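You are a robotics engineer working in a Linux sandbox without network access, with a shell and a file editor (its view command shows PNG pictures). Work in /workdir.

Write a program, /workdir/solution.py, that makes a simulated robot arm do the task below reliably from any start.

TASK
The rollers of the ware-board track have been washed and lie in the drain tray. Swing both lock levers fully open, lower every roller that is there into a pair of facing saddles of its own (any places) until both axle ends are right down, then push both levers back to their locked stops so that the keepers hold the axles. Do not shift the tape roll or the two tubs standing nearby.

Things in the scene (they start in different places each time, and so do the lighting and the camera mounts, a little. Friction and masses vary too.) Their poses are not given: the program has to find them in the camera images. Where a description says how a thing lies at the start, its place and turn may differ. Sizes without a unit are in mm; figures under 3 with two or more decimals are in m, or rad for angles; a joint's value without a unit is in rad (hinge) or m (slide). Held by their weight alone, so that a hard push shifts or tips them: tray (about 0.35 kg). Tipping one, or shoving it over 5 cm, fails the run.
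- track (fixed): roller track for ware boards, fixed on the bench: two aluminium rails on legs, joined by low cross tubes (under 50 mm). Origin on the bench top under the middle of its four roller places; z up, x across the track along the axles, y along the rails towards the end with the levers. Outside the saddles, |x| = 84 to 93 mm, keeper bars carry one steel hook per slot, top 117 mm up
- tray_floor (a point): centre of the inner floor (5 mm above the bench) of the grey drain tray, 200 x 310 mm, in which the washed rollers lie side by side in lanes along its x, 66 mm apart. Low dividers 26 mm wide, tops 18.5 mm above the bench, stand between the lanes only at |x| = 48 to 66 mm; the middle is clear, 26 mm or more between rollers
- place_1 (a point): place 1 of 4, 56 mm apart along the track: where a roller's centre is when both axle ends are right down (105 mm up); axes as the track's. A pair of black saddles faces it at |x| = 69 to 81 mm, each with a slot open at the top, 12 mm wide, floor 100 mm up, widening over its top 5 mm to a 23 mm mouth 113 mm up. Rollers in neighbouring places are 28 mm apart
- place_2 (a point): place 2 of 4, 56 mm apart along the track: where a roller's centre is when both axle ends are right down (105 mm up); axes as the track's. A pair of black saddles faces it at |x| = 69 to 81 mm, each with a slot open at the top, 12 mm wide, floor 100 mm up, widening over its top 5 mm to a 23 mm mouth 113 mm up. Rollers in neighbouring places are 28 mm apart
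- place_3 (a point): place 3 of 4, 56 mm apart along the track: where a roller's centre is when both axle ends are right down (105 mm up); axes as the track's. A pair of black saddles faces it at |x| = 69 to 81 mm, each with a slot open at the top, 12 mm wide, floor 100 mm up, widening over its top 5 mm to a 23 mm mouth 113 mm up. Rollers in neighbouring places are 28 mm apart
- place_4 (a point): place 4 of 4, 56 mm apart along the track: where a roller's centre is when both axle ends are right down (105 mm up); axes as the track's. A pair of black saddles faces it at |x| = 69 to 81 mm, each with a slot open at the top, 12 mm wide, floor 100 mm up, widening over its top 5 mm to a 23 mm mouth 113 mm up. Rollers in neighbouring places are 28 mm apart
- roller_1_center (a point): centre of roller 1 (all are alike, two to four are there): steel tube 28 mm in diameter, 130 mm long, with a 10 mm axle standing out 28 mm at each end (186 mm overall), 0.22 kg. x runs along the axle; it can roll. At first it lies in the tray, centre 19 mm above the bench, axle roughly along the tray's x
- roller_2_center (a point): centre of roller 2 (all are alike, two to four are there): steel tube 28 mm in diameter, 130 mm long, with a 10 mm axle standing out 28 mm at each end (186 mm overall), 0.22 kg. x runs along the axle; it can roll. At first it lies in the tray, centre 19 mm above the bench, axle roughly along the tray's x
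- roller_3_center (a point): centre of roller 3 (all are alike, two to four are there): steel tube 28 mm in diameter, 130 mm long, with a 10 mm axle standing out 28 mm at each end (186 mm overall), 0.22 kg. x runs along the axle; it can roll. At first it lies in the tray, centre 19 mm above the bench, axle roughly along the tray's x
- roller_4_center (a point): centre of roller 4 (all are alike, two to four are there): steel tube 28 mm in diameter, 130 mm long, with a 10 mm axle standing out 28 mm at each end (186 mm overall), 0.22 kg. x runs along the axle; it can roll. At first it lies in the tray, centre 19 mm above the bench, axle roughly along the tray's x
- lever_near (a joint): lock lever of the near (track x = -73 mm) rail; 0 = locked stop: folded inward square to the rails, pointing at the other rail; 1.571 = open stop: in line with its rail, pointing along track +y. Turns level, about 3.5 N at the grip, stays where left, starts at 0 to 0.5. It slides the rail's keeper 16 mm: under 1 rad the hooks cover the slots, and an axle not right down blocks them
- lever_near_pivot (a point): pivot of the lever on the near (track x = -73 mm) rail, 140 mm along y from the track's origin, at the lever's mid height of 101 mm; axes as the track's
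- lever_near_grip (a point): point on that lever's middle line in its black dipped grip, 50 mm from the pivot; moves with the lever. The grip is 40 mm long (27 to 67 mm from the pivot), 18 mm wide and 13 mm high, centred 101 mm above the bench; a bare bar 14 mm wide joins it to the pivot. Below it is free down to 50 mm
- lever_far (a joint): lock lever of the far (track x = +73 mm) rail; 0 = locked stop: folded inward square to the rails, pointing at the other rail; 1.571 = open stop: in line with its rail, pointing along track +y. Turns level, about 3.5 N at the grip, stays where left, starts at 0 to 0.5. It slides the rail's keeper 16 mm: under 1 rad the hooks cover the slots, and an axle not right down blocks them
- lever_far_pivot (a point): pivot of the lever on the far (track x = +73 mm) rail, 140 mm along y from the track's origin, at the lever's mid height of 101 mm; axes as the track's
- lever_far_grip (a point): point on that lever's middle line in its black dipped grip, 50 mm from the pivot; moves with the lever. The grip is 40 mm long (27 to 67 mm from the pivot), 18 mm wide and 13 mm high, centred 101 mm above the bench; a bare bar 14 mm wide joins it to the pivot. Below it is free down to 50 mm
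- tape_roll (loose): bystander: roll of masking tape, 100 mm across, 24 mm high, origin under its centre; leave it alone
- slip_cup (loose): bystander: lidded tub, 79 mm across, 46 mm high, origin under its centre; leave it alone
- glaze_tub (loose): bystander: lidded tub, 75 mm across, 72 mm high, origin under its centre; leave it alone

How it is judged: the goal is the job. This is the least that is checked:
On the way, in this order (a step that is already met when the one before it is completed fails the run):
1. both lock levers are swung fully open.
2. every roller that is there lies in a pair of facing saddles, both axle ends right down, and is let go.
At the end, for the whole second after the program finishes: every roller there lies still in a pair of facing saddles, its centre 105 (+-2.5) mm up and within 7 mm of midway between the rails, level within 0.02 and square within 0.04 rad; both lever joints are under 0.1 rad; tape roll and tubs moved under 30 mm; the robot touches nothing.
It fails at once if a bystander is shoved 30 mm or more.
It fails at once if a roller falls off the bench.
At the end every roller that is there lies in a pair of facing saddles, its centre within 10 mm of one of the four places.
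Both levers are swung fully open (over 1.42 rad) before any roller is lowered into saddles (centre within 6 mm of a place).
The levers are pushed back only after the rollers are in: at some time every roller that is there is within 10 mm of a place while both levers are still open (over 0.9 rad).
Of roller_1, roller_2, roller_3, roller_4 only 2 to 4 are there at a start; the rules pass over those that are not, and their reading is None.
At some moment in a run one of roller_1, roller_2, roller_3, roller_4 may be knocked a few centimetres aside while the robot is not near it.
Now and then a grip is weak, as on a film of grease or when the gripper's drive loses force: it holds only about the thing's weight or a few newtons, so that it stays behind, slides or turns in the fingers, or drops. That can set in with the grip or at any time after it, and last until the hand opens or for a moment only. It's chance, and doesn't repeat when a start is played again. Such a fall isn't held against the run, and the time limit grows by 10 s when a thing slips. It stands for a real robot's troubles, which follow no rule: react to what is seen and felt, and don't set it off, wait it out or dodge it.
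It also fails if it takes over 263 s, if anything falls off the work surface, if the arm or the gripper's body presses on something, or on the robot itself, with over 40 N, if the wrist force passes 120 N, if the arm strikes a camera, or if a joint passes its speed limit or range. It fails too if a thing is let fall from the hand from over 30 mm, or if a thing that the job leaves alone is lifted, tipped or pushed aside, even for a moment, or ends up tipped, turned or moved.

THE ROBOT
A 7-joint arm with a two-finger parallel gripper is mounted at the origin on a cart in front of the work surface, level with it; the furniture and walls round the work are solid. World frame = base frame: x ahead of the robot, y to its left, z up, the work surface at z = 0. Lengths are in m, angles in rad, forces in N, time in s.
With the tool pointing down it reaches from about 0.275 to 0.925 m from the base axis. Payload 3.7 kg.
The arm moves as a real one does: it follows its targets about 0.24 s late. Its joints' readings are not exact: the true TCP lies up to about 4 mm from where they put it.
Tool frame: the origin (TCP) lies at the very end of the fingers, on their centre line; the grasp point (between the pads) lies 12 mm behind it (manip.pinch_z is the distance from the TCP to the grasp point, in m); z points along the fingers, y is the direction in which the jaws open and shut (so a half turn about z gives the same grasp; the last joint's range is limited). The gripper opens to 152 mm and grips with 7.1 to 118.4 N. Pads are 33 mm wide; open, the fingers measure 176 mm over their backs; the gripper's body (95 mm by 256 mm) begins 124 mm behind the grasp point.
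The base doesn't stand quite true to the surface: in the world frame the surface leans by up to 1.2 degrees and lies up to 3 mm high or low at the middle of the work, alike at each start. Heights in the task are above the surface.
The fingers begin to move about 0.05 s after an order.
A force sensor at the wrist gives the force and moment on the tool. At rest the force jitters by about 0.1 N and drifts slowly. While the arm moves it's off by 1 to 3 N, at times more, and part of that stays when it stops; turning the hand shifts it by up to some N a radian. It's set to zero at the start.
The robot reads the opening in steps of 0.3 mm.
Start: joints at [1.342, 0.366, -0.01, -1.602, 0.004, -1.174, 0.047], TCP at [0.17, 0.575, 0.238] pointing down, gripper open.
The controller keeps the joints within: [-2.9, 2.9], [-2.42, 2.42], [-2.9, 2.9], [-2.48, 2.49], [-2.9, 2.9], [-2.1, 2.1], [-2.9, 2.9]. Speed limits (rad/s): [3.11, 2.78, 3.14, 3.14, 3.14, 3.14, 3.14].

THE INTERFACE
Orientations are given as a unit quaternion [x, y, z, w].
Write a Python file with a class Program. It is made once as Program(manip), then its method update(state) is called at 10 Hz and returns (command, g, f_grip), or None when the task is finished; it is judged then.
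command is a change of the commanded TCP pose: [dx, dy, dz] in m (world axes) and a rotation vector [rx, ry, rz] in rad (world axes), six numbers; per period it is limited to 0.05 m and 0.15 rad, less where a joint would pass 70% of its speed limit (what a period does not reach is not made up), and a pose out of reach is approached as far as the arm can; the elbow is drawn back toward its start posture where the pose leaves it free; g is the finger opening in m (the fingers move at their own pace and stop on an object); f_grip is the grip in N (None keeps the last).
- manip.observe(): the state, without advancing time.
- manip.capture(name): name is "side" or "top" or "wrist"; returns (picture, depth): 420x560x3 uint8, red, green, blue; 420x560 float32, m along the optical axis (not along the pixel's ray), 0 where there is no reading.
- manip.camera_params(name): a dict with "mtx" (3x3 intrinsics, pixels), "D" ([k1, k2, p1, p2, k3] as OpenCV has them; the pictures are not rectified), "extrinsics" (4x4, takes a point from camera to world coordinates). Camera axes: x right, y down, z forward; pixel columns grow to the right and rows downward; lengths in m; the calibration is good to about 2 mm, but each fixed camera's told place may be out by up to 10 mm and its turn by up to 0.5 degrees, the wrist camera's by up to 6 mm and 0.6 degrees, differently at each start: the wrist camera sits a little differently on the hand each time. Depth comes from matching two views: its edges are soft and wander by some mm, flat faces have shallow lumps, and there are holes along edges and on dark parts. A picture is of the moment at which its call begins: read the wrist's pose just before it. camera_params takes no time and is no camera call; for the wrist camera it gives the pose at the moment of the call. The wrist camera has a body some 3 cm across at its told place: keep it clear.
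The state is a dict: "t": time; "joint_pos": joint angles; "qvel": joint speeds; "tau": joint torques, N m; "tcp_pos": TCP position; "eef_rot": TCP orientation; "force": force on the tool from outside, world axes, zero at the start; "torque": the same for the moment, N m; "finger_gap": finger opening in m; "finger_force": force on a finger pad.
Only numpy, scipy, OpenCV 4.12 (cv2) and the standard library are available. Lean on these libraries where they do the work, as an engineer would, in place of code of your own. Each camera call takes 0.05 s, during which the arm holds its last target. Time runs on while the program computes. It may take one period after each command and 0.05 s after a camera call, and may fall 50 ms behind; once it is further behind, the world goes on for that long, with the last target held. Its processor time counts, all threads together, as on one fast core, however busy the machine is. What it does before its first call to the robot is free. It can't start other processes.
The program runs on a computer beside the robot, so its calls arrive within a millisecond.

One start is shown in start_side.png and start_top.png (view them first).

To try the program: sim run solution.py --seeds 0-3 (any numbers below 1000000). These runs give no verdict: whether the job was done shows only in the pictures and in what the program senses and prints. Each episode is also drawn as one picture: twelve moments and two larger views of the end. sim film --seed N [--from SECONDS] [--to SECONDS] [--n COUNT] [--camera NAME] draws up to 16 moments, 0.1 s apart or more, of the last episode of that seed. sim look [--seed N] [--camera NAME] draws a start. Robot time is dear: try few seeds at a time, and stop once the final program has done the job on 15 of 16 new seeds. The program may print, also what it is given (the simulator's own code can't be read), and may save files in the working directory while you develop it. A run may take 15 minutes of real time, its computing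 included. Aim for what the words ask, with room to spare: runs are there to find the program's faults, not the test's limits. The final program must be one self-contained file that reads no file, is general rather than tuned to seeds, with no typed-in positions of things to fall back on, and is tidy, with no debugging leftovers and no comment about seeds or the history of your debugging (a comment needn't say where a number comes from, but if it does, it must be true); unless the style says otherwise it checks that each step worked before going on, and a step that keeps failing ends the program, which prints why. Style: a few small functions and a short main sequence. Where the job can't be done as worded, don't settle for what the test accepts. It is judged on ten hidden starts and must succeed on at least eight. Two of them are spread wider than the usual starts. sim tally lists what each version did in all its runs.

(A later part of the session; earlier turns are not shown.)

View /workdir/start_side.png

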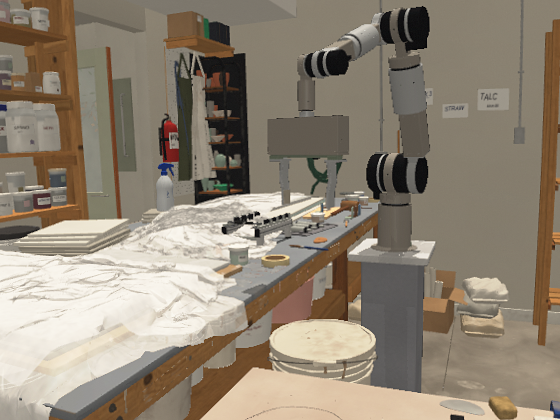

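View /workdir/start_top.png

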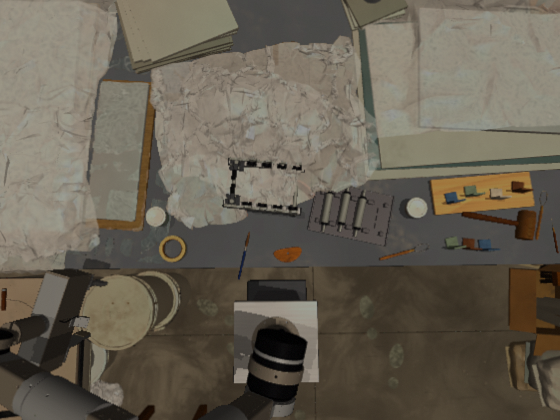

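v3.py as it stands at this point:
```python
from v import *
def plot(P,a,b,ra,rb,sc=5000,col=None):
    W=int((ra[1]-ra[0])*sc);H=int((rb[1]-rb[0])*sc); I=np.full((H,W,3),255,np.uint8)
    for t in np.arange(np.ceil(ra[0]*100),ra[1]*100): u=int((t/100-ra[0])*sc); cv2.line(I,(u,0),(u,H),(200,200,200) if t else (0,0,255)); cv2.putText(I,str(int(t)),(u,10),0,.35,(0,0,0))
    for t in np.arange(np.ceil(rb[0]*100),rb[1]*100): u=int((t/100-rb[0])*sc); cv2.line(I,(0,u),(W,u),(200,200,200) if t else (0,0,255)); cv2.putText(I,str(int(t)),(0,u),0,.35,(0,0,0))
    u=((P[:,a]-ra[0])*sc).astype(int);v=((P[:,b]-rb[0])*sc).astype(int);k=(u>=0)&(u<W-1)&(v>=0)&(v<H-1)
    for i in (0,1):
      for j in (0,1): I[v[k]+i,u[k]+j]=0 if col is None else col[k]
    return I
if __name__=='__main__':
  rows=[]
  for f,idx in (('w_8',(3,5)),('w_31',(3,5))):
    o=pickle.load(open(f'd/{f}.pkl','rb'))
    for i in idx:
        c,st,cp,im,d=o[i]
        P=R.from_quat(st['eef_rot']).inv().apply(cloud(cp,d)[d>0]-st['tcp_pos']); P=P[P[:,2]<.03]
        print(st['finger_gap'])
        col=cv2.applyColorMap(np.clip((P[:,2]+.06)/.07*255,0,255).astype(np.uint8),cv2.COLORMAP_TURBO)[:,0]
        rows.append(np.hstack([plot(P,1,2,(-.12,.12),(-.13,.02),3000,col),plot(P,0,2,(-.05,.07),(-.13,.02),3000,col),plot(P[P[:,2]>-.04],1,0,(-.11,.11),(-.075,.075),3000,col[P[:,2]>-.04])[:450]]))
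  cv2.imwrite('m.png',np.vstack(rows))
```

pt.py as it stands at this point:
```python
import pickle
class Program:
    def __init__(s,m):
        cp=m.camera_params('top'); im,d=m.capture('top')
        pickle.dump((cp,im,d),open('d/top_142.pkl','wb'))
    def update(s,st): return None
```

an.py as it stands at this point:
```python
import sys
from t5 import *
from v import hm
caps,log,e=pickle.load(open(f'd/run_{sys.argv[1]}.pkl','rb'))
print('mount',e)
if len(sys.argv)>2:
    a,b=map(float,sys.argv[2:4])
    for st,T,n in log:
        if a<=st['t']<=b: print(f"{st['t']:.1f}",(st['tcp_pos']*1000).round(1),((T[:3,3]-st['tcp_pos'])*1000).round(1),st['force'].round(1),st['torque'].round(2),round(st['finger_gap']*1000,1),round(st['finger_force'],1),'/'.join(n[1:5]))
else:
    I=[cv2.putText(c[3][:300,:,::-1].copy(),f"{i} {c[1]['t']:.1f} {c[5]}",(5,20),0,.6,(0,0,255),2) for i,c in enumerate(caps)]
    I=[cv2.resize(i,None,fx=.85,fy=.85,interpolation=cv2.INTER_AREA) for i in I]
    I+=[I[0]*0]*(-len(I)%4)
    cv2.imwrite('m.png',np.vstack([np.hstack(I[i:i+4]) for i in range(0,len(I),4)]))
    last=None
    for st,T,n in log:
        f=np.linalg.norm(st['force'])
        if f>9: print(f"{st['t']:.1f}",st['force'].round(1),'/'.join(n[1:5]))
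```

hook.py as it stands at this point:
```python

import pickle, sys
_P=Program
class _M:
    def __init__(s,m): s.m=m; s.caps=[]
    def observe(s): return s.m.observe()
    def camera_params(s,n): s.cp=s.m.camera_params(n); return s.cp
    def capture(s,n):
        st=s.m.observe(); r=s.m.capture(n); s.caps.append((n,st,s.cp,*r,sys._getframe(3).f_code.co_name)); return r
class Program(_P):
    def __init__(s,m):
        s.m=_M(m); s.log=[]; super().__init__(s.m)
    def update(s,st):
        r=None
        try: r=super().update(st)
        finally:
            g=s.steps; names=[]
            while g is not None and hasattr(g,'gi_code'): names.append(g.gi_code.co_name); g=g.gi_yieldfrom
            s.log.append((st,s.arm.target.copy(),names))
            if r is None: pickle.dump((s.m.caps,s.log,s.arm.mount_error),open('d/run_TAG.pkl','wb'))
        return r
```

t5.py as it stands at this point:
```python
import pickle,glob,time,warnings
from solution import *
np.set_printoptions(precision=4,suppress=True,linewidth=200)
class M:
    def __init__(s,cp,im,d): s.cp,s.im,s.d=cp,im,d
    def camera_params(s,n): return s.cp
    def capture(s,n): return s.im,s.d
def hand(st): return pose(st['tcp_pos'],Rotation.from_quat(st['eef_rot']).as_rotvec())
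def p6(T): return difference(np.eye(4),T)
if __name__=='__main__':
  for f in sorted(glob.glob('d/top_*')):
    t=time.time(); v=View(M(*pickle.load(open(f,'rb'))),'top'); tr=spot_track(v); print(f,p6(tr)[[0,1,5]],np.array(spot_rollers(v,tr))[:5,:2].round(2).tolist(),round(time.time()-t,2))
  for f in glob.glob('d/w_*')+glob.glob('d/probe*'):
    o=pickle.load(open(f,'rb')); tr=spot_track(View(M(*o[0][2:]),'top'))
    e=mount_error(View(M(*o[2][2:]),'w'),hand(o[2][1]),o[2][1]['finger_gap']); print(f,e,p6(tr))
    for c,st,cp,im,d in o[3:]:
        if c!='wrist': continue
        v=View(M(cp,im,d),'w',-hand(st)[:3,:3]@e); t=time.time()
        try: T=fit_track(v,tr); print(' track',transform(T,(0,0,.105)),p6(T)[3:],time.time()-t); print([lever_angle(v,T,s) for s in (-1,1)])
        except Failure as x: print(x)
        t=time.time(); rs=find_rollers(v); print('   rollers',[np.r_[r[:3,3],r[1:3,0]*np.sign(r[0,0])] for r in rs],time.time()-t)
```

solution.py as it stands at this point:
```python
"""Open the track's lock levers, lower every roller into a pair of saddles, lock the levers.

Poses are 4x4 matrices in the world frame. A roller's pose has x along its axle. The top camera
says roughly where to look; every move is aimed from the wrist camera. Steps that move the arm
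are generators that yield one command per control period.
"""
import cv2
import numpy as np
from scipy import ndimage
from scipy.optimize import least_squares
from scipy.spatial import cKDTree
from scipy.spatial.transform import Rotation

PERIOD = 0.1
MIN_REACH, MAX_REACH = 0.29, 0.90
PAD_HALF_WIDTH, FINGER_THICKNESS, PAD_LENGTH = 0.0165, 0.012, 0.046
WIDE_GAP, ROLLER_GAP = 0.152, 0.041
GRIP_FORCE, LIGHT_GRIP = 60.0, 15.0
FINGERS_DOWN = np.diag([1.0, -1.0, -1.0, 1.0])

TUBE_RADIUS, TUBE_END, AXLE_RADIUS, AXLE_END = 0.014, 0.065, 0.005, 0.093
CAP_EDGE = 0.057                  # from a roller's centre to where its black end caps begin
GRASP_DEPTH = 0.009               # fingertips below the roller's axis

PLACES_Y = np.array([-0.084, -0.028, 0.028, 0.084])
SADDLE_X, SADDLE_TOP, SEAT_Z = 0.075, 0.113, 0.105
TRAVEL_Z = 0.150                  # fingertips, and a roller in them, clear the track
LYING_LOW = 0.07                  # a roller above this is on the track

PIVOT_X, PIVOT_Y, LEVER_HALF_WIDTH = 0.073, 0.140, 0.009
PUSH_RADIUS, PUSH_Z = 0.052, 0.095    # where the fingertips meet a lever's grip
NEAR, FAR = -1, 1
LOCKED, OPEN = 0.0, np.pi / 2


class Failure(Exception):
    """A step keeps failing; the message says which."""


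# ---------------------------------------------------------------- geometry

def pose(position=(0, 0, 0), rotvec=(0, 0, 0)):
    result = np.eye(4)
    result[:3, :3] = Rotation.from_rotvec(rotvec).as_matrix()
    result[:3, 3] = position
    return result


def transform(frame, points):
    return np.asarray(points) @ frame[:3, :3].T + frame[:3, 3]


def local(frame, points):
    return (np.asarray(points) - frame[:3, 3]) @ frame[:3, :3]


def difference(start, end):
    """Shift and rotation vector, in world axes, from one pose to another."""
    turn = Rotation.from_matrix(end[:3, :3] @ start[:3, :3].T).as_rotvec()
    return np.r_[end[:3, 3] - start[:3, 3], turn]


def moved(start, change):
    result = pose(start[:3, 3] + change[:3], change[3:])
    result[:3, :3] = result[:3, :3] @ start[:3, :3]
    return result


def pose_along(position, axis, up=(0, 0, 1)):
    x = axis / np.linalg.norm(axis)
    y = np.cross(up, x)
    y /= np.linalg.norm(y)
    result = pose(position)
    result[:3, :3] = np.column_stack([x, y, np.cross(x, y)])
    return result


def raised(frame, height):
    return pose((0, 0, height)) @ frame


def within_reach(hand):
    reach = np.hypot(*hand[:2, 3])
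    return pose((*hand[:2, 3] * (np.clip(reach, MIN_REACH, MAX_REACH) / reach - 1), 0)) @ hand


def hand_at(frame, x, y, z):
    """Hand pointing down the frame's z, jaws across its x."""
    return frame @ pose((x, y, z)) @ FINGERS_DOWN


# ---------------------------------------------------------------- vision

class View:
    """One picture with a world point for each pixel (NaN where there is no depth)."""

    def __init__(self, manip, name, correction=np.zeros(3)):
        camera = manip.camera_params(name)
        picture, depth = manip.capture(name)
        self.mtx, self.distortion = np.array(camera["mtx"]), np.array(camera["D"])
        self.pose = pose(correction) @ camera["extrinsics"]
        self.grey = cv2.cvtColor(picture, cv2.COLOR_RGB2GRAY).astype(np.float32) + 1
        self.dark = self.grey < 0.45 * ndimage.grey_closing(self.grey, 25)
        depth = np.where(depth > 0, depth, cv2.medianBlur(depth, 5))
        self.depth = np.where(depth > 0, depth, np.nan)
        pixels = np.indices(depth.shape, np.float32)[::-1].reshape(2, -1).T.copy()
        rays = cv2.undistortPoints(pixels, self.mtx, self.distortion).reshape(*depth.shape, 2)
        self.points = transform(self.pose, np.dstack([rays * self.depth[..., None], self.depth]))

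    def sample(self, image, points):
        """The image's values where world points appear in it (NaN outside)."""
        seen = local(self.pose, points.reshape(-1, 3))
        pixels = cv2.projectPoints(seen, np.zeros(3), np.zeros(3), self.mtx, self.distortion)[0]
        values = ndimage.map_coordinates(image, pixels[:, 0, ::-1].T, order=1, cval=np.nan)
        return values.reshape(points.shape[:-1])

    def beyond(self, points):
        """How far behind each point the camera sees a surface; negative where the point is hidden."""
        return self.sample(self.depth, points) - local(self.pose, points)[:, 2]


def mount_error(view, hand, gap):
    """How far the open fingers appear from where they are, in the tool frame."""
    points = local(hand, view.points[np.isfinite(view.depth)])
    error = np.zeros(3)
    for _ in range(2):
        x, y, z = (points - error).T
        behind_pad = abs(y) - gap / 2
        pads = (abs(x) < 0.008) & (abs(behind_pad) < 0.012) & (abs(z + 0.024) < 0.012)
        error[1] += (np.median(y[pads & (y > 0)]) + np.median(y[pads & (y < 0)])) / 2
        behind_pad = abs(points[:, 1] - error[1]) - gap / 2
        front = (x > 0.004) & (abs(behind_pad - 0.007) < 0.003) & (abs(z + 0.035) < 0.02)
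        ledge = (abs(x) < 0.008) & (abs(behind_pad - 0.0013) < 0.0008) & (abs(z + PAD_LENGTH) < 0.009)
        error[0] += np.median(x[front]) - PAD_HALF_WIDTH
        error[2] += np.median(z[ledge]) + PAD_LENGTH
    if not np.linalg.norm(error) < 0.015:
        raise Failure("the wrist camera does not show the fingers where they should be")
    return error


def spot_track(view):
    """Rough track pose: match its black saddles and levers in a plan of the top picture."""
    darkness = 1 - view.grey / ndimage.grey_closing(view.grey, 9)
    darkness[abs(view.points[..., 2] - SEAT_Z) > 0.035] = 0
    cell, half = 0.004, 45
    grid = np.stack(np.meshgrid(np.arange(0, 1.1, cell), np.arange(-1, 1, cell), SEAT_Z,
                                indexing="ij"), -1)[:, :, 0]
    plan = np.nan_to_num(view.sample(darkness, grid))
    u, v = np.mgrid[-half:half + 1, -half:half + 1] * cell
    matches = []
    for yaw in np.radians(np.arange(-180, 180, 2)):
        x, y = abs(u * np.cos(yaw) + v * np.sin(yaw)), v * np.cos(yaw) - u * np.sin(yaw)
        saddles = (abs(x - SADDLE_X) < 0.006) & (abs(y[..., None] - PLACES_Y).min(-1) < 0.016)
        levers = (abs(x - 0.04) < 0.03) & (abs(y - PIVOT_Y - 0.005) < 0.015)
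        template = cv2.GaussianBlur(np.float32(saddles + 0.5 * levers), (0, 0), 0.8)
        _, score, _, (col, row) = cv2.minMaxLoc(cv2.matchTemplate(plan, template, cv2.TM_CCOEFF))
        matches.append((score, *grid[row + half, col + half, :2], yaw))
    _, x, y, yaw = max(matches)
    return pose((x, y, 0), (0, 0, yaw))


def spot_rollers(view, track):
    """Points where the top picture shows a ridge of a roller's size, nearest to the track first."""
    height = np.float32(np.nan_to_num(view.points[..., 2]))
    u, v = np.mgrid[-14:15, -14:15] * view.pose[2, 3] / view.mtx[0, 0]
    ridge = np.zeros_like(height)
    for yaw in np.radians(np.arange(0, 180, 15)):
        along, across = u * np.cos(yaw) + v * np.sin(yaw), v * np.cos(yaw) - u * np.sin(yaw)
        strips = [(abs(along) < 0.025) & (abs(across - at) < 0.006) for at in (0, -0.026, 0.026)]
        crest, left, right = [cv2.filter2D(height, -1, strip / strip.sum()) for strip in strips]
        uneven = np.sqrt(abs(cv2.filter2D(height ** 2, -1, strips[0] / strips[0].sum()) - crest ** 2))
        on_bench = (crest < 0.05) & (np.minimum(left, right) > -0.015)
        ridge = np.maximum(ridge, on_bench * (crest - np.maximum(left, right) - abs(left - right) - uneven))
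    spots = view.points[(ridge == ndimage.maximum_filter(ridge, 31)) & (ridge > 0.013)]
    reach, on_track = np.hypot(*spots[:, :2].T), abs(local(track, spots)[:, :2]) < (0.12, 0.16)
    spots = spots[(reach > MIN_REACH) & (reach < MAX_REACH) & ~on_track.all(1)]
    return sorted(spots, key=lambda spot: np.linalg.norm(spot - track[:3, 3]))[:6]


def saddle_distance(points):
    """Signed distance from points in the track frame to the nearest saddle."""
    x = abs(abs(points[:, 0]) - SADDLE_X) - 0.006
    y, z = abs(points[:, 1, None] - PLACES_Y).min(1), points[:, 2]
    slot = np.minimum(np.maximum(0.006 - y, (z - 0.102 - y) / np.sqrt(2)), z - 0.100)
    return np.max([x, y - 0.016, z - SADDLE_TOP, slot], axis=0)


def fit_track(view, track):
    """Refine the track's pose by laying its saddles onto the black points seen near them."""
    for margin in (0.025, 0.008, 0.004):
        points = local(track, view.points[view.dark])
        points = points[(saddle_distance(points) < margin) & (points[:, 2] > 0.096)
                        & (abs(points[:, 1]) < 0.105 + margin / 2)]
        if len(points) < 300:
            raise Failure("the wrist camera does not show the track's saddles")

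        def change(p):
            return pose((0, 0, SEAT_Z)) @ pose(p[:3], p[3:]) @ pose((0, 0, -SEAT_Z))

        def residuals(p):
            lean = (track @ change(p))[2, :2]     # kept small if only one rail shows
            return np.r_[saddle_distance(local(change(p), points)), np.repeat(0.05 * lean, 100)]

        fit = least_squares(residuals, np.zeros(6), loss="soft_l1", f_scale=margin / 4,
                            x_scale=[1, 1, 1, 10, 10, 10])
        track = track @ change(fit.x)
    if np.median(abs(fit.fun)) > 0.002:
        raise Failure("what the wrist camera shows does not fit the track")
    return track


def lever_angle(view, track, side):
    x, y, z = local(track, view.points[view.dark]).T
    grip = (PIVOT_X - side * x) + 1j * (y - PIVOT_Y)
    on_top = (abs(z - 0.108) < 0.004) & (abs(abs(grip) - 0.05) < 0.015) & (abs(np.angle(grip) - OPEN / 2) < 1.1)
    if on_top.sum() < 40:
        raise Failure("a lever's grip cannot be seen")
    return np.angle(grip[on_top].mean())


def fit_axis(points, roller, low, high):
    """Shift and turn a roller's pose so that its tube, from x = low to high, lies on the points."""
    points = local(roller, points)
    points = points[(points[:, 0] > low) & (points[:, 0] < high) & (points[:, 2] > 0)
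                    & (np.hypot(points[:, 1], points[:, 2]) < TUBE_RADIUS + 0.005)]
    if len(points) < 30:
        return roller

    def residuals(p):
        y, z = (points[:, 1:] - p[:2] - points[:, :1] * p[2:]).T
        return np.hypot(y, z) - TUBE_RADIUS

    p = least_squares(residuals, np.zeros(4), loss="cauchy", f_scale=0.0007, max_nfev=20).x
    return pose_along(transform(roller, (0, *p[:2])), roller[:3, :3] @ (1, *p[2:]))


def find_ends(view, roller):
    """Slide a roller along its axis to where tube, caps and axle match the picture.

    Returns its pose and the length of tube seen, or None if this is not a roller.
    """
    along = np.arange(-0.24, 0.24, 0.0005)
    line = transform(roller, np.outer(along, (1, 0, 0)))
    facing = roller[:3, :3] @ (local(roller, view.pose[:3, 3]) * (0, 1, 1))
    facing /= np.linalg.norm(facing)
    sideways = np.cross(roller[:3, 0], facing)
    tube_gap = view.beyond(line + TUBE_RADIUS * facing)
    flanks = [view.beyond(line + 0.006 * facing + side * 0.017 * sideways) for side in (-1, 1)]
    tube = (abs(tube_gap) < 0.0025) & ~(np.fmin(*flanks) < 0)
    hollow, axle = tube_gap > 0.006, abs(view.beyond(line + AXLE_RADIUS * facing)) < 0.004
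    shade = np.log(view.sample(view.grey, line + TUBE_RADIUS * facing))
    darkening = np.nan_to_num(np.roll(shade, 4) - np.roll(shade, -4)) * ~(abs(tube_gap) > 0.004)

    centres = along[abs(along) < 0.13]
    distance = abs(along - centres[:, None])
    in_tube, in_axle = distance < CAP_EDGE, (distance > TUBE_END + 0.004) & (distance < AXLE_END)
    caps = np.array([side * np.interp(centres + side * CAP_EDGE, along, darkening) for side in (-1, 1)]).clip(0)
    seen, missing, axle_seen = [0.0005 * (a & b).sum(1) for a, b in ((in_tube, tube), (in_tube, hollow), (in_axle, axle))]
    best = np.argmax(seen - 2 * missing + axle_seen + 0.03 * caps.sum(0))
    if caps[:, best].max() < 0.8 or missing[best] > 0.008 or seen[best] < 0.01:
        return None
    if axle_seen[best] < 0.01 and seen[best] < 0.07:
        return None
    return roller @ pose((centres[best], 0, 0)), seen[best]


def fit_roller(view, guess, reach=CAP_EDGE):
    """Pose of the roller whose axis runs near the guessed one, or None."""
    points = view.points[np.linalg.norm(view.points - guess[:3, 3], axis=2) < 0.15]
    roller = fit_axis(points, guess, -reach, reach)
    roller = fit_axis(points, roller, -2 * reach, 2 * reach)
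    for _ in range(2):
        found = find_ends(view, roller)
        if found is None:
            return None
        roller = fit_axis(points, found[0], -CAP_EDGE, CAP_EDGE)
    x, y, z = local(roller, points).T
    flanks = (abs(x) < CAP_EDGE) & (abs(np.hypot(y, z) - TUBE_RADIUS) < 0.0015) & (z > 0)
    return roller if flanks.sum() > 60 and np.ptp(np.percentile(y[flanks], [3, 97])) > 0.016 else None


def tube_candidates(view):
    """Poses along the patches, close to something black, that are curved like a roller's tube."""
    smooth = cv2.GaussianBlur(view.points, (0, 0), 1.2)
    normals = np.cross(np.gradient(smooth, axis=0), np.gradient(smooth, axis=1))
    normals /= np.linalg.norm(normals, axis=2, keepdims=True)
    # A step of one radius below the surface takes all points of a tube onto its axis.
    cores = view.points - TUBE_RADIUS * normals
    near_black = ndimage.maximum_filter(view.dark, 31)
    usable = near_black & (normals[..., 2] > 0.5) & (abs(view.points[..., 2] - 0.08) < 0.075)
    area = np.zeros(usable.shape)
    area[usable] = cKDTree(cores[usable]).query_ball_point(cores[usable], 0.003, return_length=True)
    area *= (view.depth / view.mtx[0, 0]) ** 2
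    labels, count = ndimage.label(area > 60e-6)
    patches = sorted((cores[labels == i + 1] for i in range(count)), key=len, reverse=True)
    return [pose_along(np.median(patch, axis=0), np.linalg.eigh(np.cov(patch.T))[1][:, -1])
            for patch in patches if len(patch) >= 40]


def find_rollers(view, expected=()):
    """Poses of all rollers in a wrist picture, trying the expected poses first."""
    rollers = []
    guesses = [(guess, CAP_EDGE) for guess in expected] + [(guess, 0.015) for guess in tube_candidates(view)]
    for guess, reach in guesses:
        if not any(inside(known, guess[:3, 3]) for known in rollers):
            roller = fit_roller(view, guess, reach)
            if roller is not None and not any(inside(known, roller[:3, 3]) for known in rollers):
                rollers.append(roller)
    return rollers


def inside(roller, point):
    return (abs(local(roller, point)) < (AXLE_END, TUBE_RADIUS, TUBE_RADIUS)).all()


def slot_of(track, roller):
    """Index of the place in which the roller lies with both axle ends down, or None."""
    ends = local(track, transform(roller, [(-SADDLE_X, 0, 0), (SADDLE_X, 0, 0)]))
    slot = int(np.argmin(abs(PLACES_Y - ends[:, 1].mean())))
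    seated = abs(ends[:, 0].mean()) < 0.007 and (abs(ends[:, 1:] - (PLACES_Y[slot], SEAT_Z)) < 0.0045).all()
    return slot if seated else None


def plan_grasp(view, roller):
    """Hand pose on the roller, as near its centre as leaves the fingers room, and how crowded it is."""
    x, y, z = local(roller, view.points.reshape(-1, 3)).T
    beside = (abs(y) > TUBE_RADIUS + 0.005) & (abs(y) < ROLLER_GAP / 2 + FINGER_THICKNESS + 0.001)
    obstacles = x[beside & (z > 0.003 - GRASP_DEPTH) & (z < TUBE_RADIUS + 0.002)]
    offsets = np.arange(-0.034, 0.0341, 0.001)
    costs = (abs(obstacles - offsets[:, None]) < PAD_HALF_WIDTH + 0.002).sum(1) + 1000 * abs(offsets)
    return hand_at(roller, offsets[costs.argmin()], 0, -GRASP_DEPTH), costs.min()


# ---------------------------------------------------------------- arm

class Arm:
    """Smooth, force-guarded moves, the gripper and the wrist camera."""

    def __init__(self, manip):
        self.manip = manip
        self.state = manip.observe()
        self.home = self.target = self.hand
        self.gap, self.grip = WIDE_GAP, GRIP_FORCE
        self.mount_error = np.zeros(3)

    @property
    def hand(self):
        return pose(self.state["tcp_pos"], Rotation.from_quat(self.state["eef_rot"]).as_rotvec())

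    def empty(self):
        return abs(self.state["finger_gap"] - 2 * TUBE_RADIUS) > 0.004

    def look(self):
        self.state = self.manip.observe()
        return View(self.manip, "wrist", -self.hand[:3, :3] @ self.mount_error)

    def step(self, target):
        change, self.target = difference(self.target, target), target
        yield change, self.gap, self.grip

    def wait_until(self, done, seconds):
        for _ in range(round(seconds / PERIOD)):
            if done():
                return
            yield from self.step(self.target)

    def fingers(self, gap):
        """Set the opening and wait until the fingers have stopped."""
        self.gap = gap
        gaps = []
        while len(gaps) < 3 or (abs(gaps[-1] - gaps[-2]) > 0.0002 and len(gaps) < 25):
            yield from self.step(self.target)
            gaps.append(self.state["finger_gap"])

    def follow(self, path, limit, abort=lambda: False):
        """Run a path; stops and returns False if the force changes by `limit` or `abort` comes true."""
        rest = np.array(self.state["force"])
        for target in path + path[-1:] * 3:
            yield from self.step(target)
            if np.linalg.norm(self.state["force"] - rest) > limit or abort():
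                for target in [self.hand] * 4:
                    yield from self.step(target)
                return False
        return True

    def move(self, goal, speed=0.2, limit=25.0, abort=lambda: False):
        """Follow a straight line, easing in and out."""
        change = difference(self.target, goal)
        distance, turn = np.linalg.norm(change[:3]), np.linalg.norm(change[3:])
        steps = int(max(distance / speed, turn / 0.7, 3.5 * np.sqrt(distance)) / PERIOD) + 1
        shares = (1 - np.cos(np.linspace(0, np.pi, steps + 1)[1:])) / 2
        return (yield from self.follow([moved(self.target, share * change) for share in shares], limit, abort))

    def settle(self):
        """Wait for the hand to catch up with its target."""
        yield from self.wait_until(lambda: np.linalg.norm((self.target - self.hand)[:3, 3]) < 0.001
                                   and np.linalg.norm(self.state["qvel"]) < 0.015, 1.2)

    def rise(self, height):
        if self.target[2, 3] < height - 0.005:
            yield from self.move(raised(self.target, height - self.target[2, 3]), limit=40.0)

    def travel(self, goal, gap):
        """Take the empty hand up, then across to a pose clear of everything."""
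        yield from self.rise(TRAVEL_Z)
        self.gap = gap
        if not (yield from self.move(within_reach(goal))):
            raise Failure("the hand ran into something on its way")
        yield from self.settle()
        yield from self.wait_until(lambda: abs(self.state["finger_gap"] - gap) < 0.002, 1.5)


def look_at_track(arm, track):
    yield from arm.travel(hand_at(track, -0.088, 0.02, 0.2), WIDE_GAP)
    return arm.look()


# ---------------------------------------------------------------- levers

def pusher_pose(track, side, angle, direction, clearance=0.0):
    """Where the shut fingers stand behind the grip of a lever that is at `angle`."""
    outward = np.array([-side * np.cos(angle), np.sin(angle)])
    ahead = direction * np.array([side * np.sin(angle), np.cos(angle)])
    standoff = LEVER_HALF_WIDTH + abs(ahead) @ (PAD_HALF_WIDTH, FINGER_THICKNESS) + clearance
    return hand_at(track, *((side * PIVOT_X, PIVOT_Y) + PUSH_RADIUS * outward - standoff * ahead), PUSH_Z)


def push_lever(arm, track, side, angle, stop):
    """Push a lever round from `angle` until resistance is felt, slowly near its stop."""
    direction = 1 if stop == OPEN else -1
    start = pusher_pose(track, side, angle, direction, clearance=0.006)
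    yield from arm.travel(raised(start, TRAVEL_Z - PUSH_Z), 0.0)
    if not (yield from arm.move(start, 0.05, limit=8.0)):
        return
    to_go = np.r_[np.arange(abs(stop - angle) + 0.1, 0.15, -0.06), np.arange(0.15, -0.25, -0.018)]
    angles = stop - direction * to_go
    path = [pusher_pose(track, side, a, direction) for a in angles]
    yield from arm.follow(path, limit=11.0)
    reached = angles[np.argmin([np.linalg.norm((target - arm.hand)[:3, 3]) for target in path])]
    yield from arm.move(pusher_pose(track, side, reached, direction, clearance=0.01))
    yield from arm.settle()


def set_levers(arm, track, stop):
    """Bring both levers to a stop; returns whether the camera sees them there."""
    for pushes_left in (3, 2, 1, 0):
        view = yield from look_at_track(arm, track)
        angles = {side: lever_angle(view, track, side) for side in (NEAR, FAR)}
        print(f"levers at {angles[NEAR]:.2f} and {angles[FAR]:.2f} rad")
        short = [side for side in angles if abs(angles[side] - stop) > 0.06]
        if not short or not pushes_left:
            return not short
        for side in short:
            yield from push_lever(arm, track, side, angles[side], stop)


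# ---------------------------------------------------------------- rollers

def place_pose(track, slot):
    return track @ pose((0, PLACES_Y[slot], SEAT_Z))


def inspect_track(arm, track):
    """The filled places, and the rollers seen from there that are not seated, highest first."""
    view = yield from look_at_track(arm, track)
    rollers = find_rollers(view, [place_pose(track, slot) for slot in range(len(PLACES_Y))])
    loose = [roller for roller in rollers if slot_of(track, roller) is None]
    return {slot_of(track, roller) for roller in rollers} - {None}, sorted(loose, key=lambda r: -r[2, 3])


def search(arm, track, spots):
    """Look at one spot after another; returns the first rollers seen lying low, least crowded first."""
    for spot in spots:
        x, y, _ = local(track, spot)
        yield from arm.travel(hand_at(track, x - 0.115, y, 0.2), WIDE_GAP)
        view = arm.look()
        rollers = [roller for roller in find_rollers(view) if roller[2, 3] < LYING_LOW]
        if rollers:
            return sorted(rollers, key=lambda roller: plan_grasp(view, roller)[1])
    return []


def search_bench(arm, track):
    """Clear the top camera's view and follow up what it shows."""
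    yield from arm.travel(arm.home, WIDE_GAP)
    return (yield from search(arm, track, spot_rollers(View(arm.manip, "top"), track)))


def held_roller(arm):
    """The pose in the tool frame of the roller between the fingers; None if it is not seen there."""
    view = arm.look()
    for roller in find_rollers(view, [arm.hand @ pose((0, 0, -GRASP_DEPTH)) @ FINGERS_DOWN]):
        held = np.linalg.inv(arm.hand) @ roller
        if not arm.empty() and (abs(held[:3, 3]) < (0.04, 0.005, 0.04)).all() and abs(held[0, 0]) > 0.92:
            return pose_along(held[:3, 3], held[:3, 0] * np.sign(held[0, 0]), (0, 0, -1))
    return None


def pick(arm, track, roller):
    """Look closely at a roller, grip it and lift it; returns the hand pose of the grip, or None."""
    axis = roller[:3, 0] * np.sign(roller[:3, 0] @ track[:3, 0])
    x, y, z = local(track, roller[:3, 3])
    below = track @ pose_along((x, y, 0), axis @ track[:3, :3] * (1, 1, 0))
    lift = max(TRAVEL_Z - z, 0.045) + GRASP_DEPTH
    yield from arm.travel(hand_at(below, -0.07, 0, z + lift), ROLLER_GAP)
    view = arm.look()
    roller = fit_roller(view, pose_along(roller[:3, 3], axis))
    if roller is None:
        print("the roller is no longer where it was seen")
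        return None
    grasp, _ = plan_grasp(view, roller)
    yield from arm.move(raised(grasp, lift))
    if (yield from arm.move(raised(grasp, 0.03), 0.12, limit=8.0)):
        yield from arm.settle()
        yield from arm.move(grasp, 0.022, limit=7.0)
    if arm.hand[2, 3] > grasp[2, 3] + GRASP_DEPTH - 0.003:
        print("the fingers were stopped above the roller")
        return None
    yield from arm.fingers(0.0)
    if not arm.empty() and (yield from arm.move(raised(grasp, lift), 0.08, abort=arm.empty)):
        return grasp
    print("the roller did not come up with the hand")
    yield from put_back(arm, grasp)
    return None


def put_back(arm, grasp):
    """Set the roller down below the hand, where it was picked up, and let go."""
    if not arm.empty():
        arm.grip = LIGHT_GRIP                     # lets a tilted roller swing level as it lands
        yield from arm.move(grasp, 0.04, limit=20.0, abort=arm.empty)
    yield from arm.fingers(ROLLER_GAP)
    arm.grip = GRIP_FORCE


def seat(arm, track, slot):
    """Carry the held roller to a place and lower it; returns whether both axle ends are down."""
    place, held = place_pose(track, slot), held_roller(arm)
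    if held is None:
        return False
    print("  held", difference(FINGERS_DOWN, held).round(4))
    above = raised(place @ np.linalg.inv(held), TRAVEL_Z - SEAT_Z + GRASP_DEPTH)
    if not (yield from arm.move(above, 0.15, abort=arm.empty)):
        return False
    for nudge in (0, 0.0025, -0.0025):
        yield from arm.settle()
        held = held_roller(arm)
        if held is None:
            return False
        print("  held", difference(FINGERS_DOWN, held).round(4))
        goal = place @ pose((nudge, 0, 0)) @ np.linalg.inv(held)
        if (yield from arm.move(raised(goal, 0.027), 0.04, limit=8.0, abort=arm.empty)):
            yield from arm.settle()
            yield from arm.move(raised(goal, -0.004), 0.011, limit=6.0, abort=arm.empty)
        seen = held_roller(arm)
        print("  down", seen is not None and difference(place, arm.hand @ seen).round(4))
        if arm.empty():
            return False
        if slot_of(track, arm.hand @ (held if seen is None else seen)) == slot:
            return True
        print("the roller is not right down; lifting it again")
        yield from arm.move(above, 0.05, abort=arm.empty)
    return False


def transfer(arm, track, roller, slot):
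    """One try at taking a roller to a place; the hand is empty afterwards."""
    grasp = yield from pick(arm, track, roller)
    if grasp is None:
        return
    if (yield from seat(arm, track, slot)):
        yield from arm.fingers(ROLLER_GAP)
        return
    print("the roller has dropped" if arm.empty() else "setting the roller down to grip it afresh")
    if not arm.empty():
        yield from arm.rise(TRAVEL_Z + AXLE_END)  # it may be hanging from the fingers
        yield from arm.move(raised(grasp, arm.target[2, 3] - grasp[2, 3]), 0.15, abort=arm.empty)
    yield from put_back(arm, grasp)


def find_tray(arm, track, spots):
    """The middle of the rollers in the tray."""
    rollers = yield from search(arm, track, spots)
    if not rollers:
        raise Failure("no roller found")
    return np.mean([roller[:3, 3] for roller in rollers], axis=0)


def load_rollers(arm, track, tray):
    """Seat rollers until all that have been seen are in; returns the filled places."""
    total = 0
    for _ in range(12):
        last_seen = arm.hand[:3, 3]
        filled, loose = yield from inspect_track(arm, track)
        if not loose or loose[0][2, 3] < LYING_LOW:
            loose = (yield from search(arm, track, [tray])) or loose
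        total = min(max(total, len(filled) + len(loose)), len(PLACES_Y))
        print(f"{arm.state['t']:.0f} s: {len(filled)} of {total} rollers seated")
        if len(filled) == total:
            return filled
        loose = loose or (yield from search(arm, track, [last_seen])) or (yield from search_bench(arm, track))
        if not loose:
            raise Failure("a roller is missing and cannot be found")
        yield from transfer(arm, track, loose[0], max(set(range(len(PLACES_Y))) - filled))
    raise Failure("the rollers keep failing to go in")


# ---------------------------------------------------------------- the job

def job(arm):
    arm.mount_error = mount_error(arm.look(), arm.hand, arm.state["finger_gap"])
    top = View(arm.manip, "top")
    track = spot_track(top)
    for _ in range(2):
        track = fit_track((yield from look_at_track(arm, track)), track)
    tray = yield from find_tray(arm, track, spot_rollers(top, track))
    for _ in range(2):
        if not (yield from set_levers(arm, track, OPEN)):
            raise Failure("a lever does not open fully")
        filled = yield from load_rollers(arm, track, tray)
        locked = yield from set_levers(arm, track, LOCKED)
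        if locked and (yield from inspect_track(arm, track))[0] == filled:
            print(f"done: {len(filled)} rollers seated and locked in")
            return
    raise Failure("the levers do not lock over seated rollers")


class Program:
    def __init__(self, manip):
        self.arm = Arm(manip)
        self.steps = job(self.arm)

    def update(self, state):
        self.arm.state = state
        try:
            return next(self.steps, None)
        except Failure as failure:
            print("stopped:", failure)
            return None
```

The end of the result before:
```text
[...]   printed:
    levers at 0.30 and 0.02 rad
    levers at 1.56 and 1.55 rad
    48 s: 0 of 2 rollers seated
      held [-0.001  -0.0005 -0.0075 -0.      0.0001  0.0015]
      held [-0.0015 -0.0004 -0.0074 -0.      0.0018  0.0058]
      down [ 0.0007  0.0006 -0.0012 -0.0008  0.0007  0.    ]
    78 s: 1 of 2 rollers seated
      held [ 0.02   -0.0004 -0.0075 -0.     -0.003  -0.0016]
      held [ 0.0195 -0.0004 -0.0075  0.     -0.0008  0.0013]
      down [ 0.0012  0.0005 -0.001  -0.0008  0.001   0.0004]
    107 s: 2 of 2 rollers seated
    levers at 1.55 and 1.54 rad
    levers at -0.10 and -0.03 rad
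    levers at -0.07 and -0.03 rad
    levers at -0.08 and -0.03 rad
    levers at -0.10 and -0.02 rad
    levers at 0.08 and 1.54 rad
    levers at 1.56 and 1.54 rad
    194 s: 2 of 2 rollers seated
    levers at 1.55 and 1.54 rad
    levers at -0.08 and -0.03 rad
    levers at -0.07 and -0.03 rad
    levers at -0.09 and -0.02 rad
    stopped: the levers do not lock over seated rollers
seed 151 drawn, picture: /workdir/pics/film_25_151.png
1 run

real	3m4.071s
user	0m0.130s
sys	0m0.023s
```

```bash
cd /workdir; ls -la d/run*; cat > an2.py <<'E'
from t5 import *
import collections
caps,log,e=pickle.load(open('d/run_151.pkl','rb'))
def V(i,caps=caps,e=e):
    c=caps[i]; return View(M(*c[2:5]),'w',-hand(c[1])[:3,:3]@e)
tr=spot_track(V(1)); tr=fit_track(V(2),tr); tr=fit_track(V(3),tr); print(p6(tr))
from v3 import plot
I=[]
for i in (len(caps)-1,7,3):
    v=V(i); P=local(tr,v.points[v.dark]); P=P[P[:,2]>.09]
    hc=cv2.applyColorMap(np.clip((P[:,2]-.09)/.025*255,0,255).astype(np.uint8),cv2.COLORMAP_TURBO)[:,0]
    I.append(np.hstack([cv2.resize(caps[i][3][:270,60:260,::-1],(650,880)),plot(P,1,0,(-.11,.22),(-.11,.11),4000,hc)[:880]]))
cv2.imwrite('m.png',np.vstack(I[:2]))
caps,log,e=pickle.load(open('d/run_31.pkl','rb'))
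C=collections.Counter('/'.join(x for x in n[1:] if x not in('step','follow','wait_until')) for st,T,n in log)
for k,v in C.most_common(): print(v/10,k)
E
python3 an2.py
python3 - <<'E'
s=open('/workdir/hook.py').read()
s=s.replace("if r is None: pickle.dump((s.m.caps,","if r is None: pickle.dump(([(*c[:3],cv2.imencode('.png',c[3])[1],cv2.imencode('.png',(c[4].clip(0,3.2)*2e4).astype(np.uint16))[1],c[5]) for c in s.m.caps],")
open('/workdir/hook.py','w').write(s)
s=open('/workdir/t5.py').read()
s=s.replace("if __name__","""def load(tag):
    caps,log,e=pickle.load(open(f'd/run_{tag}.pkl','rb'))
    if caps[0][3].ndim<3: caps=[(*c[:3],cv2.imdecode(c[3],-1),cv2.imdecode(c[4],-1).astype(np.float32)/2e4,c[5]) for c in caps]
    return caps,log,e,lambda i: View(M(*caps[i][2:5]),'w',-hand(caps[i][1])[:3,:3]@e*(caps[i][0]=='wrist'))
if __name__""")
open('/workdir/t5.py','w').write(s)
E
sed -i "s/^caps,log,e=pickle.*/caps,log,e,V=load(sys.argv[1])/" an.py
sed 's/^    for _ in range(2):\n        if not//' solution.py | python3 -c "
import sys
s=sys.stdin.read()
s=s.replace('''    for _ in range(2):
        if not (yield from set_levers(arm, track, OPEN))''','''    rs=yield from search(arm,track,[tray])
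    yield from pick(arm,track,rs[0])
    return
    for _ in range(2):
        if not (yield from set_levers(arm, track, OPEN))''')
print(s+open('hook.py').read().replace('TAG','190'))" > pt.py; sim run pt.py --seeds 190; cp m.png m2.png; python3 an.py 190
```

View /workdir/m2.png

View /workdir/m.png

```text
-rw-r--r-- 1 agent agent 46970697 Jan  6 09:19 d/run_0.pkl
-rw-r--r-- 1 agent agent 59400103 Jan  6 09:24 d/run_151.pkl
-rw-r--r-- 1 agent agent 67108864 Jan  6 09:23 d/run_190.pkl
-rw-r--r-- 1 agent agent 50485534 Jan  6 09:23 d/run_31.pkl
-rw-r--r-- 1 agent agent 42098612 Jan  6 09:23 d/run_8.pkl
[ 0.5361  0.1203  0.0055  0.02   -0.0021  0.0581]
21.5 load_rollers/transfer/seat/move
19.8 load_rollers/transfer/pick/move
16.9 set_levers/push_lever
10.4 load_rollers/search/travel/move
9.0 set_levers/look_at_track/travel/move
8.5 set_levers/push_lever/move
6.4 set_levers/push_lever/travel/move
5.0 load_rollers/inspect_track/look_at_track/travel/move
4.8 load_rollers/search/travel/settle
4.3 look_at_track/travel/move
4.1 load_rollers/transfer/pick/travel/move
3.6 load_rollers/transfer/seat/settle
3.5 set_levers/push_lever/travel/settle
3.4 load_rollers/transfer/pick/settle
3.4 load_rollers/inspect_track/look_at_track/travel/rise/move
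3.0 set_levers/look_at_track/travel/settle
2.6 load_rollers/transfer/pick/travel/settle
2.5 find_tray/search/travel/move
2.4 look_at_track/travel/settle
2.2 set_levers/push_lever/travel/rise/move
2.2 set_levers/look_at_track/travel/rise/move
1.5 set_levers/push_lever/settle
1.5 load_rollers/transfer/fingers
1.2 find_tray/search/travel/settle
0.9 load_rollers/transfer/pick/fingers
0.6 load_rollers/inspect_track/look_at_track/travel/settle
0.4 inspect_track/look_at_track/travel/move
0.1 
seed 190: ran (16.53 s, 1.28 s of it while the program computed)
  peaks (forces smoothed over 0.04 s; joint_speed as a share of its limit): {'wrist_N': 1.46, 'joint_speed': 0.15}
  printed:
    the roller is no longer where it was seen
seed 190 drawn, picture: /workdir/pics/film_28_190.png
1 run
mount [-0.0025 -0.0026  0.0025]
```

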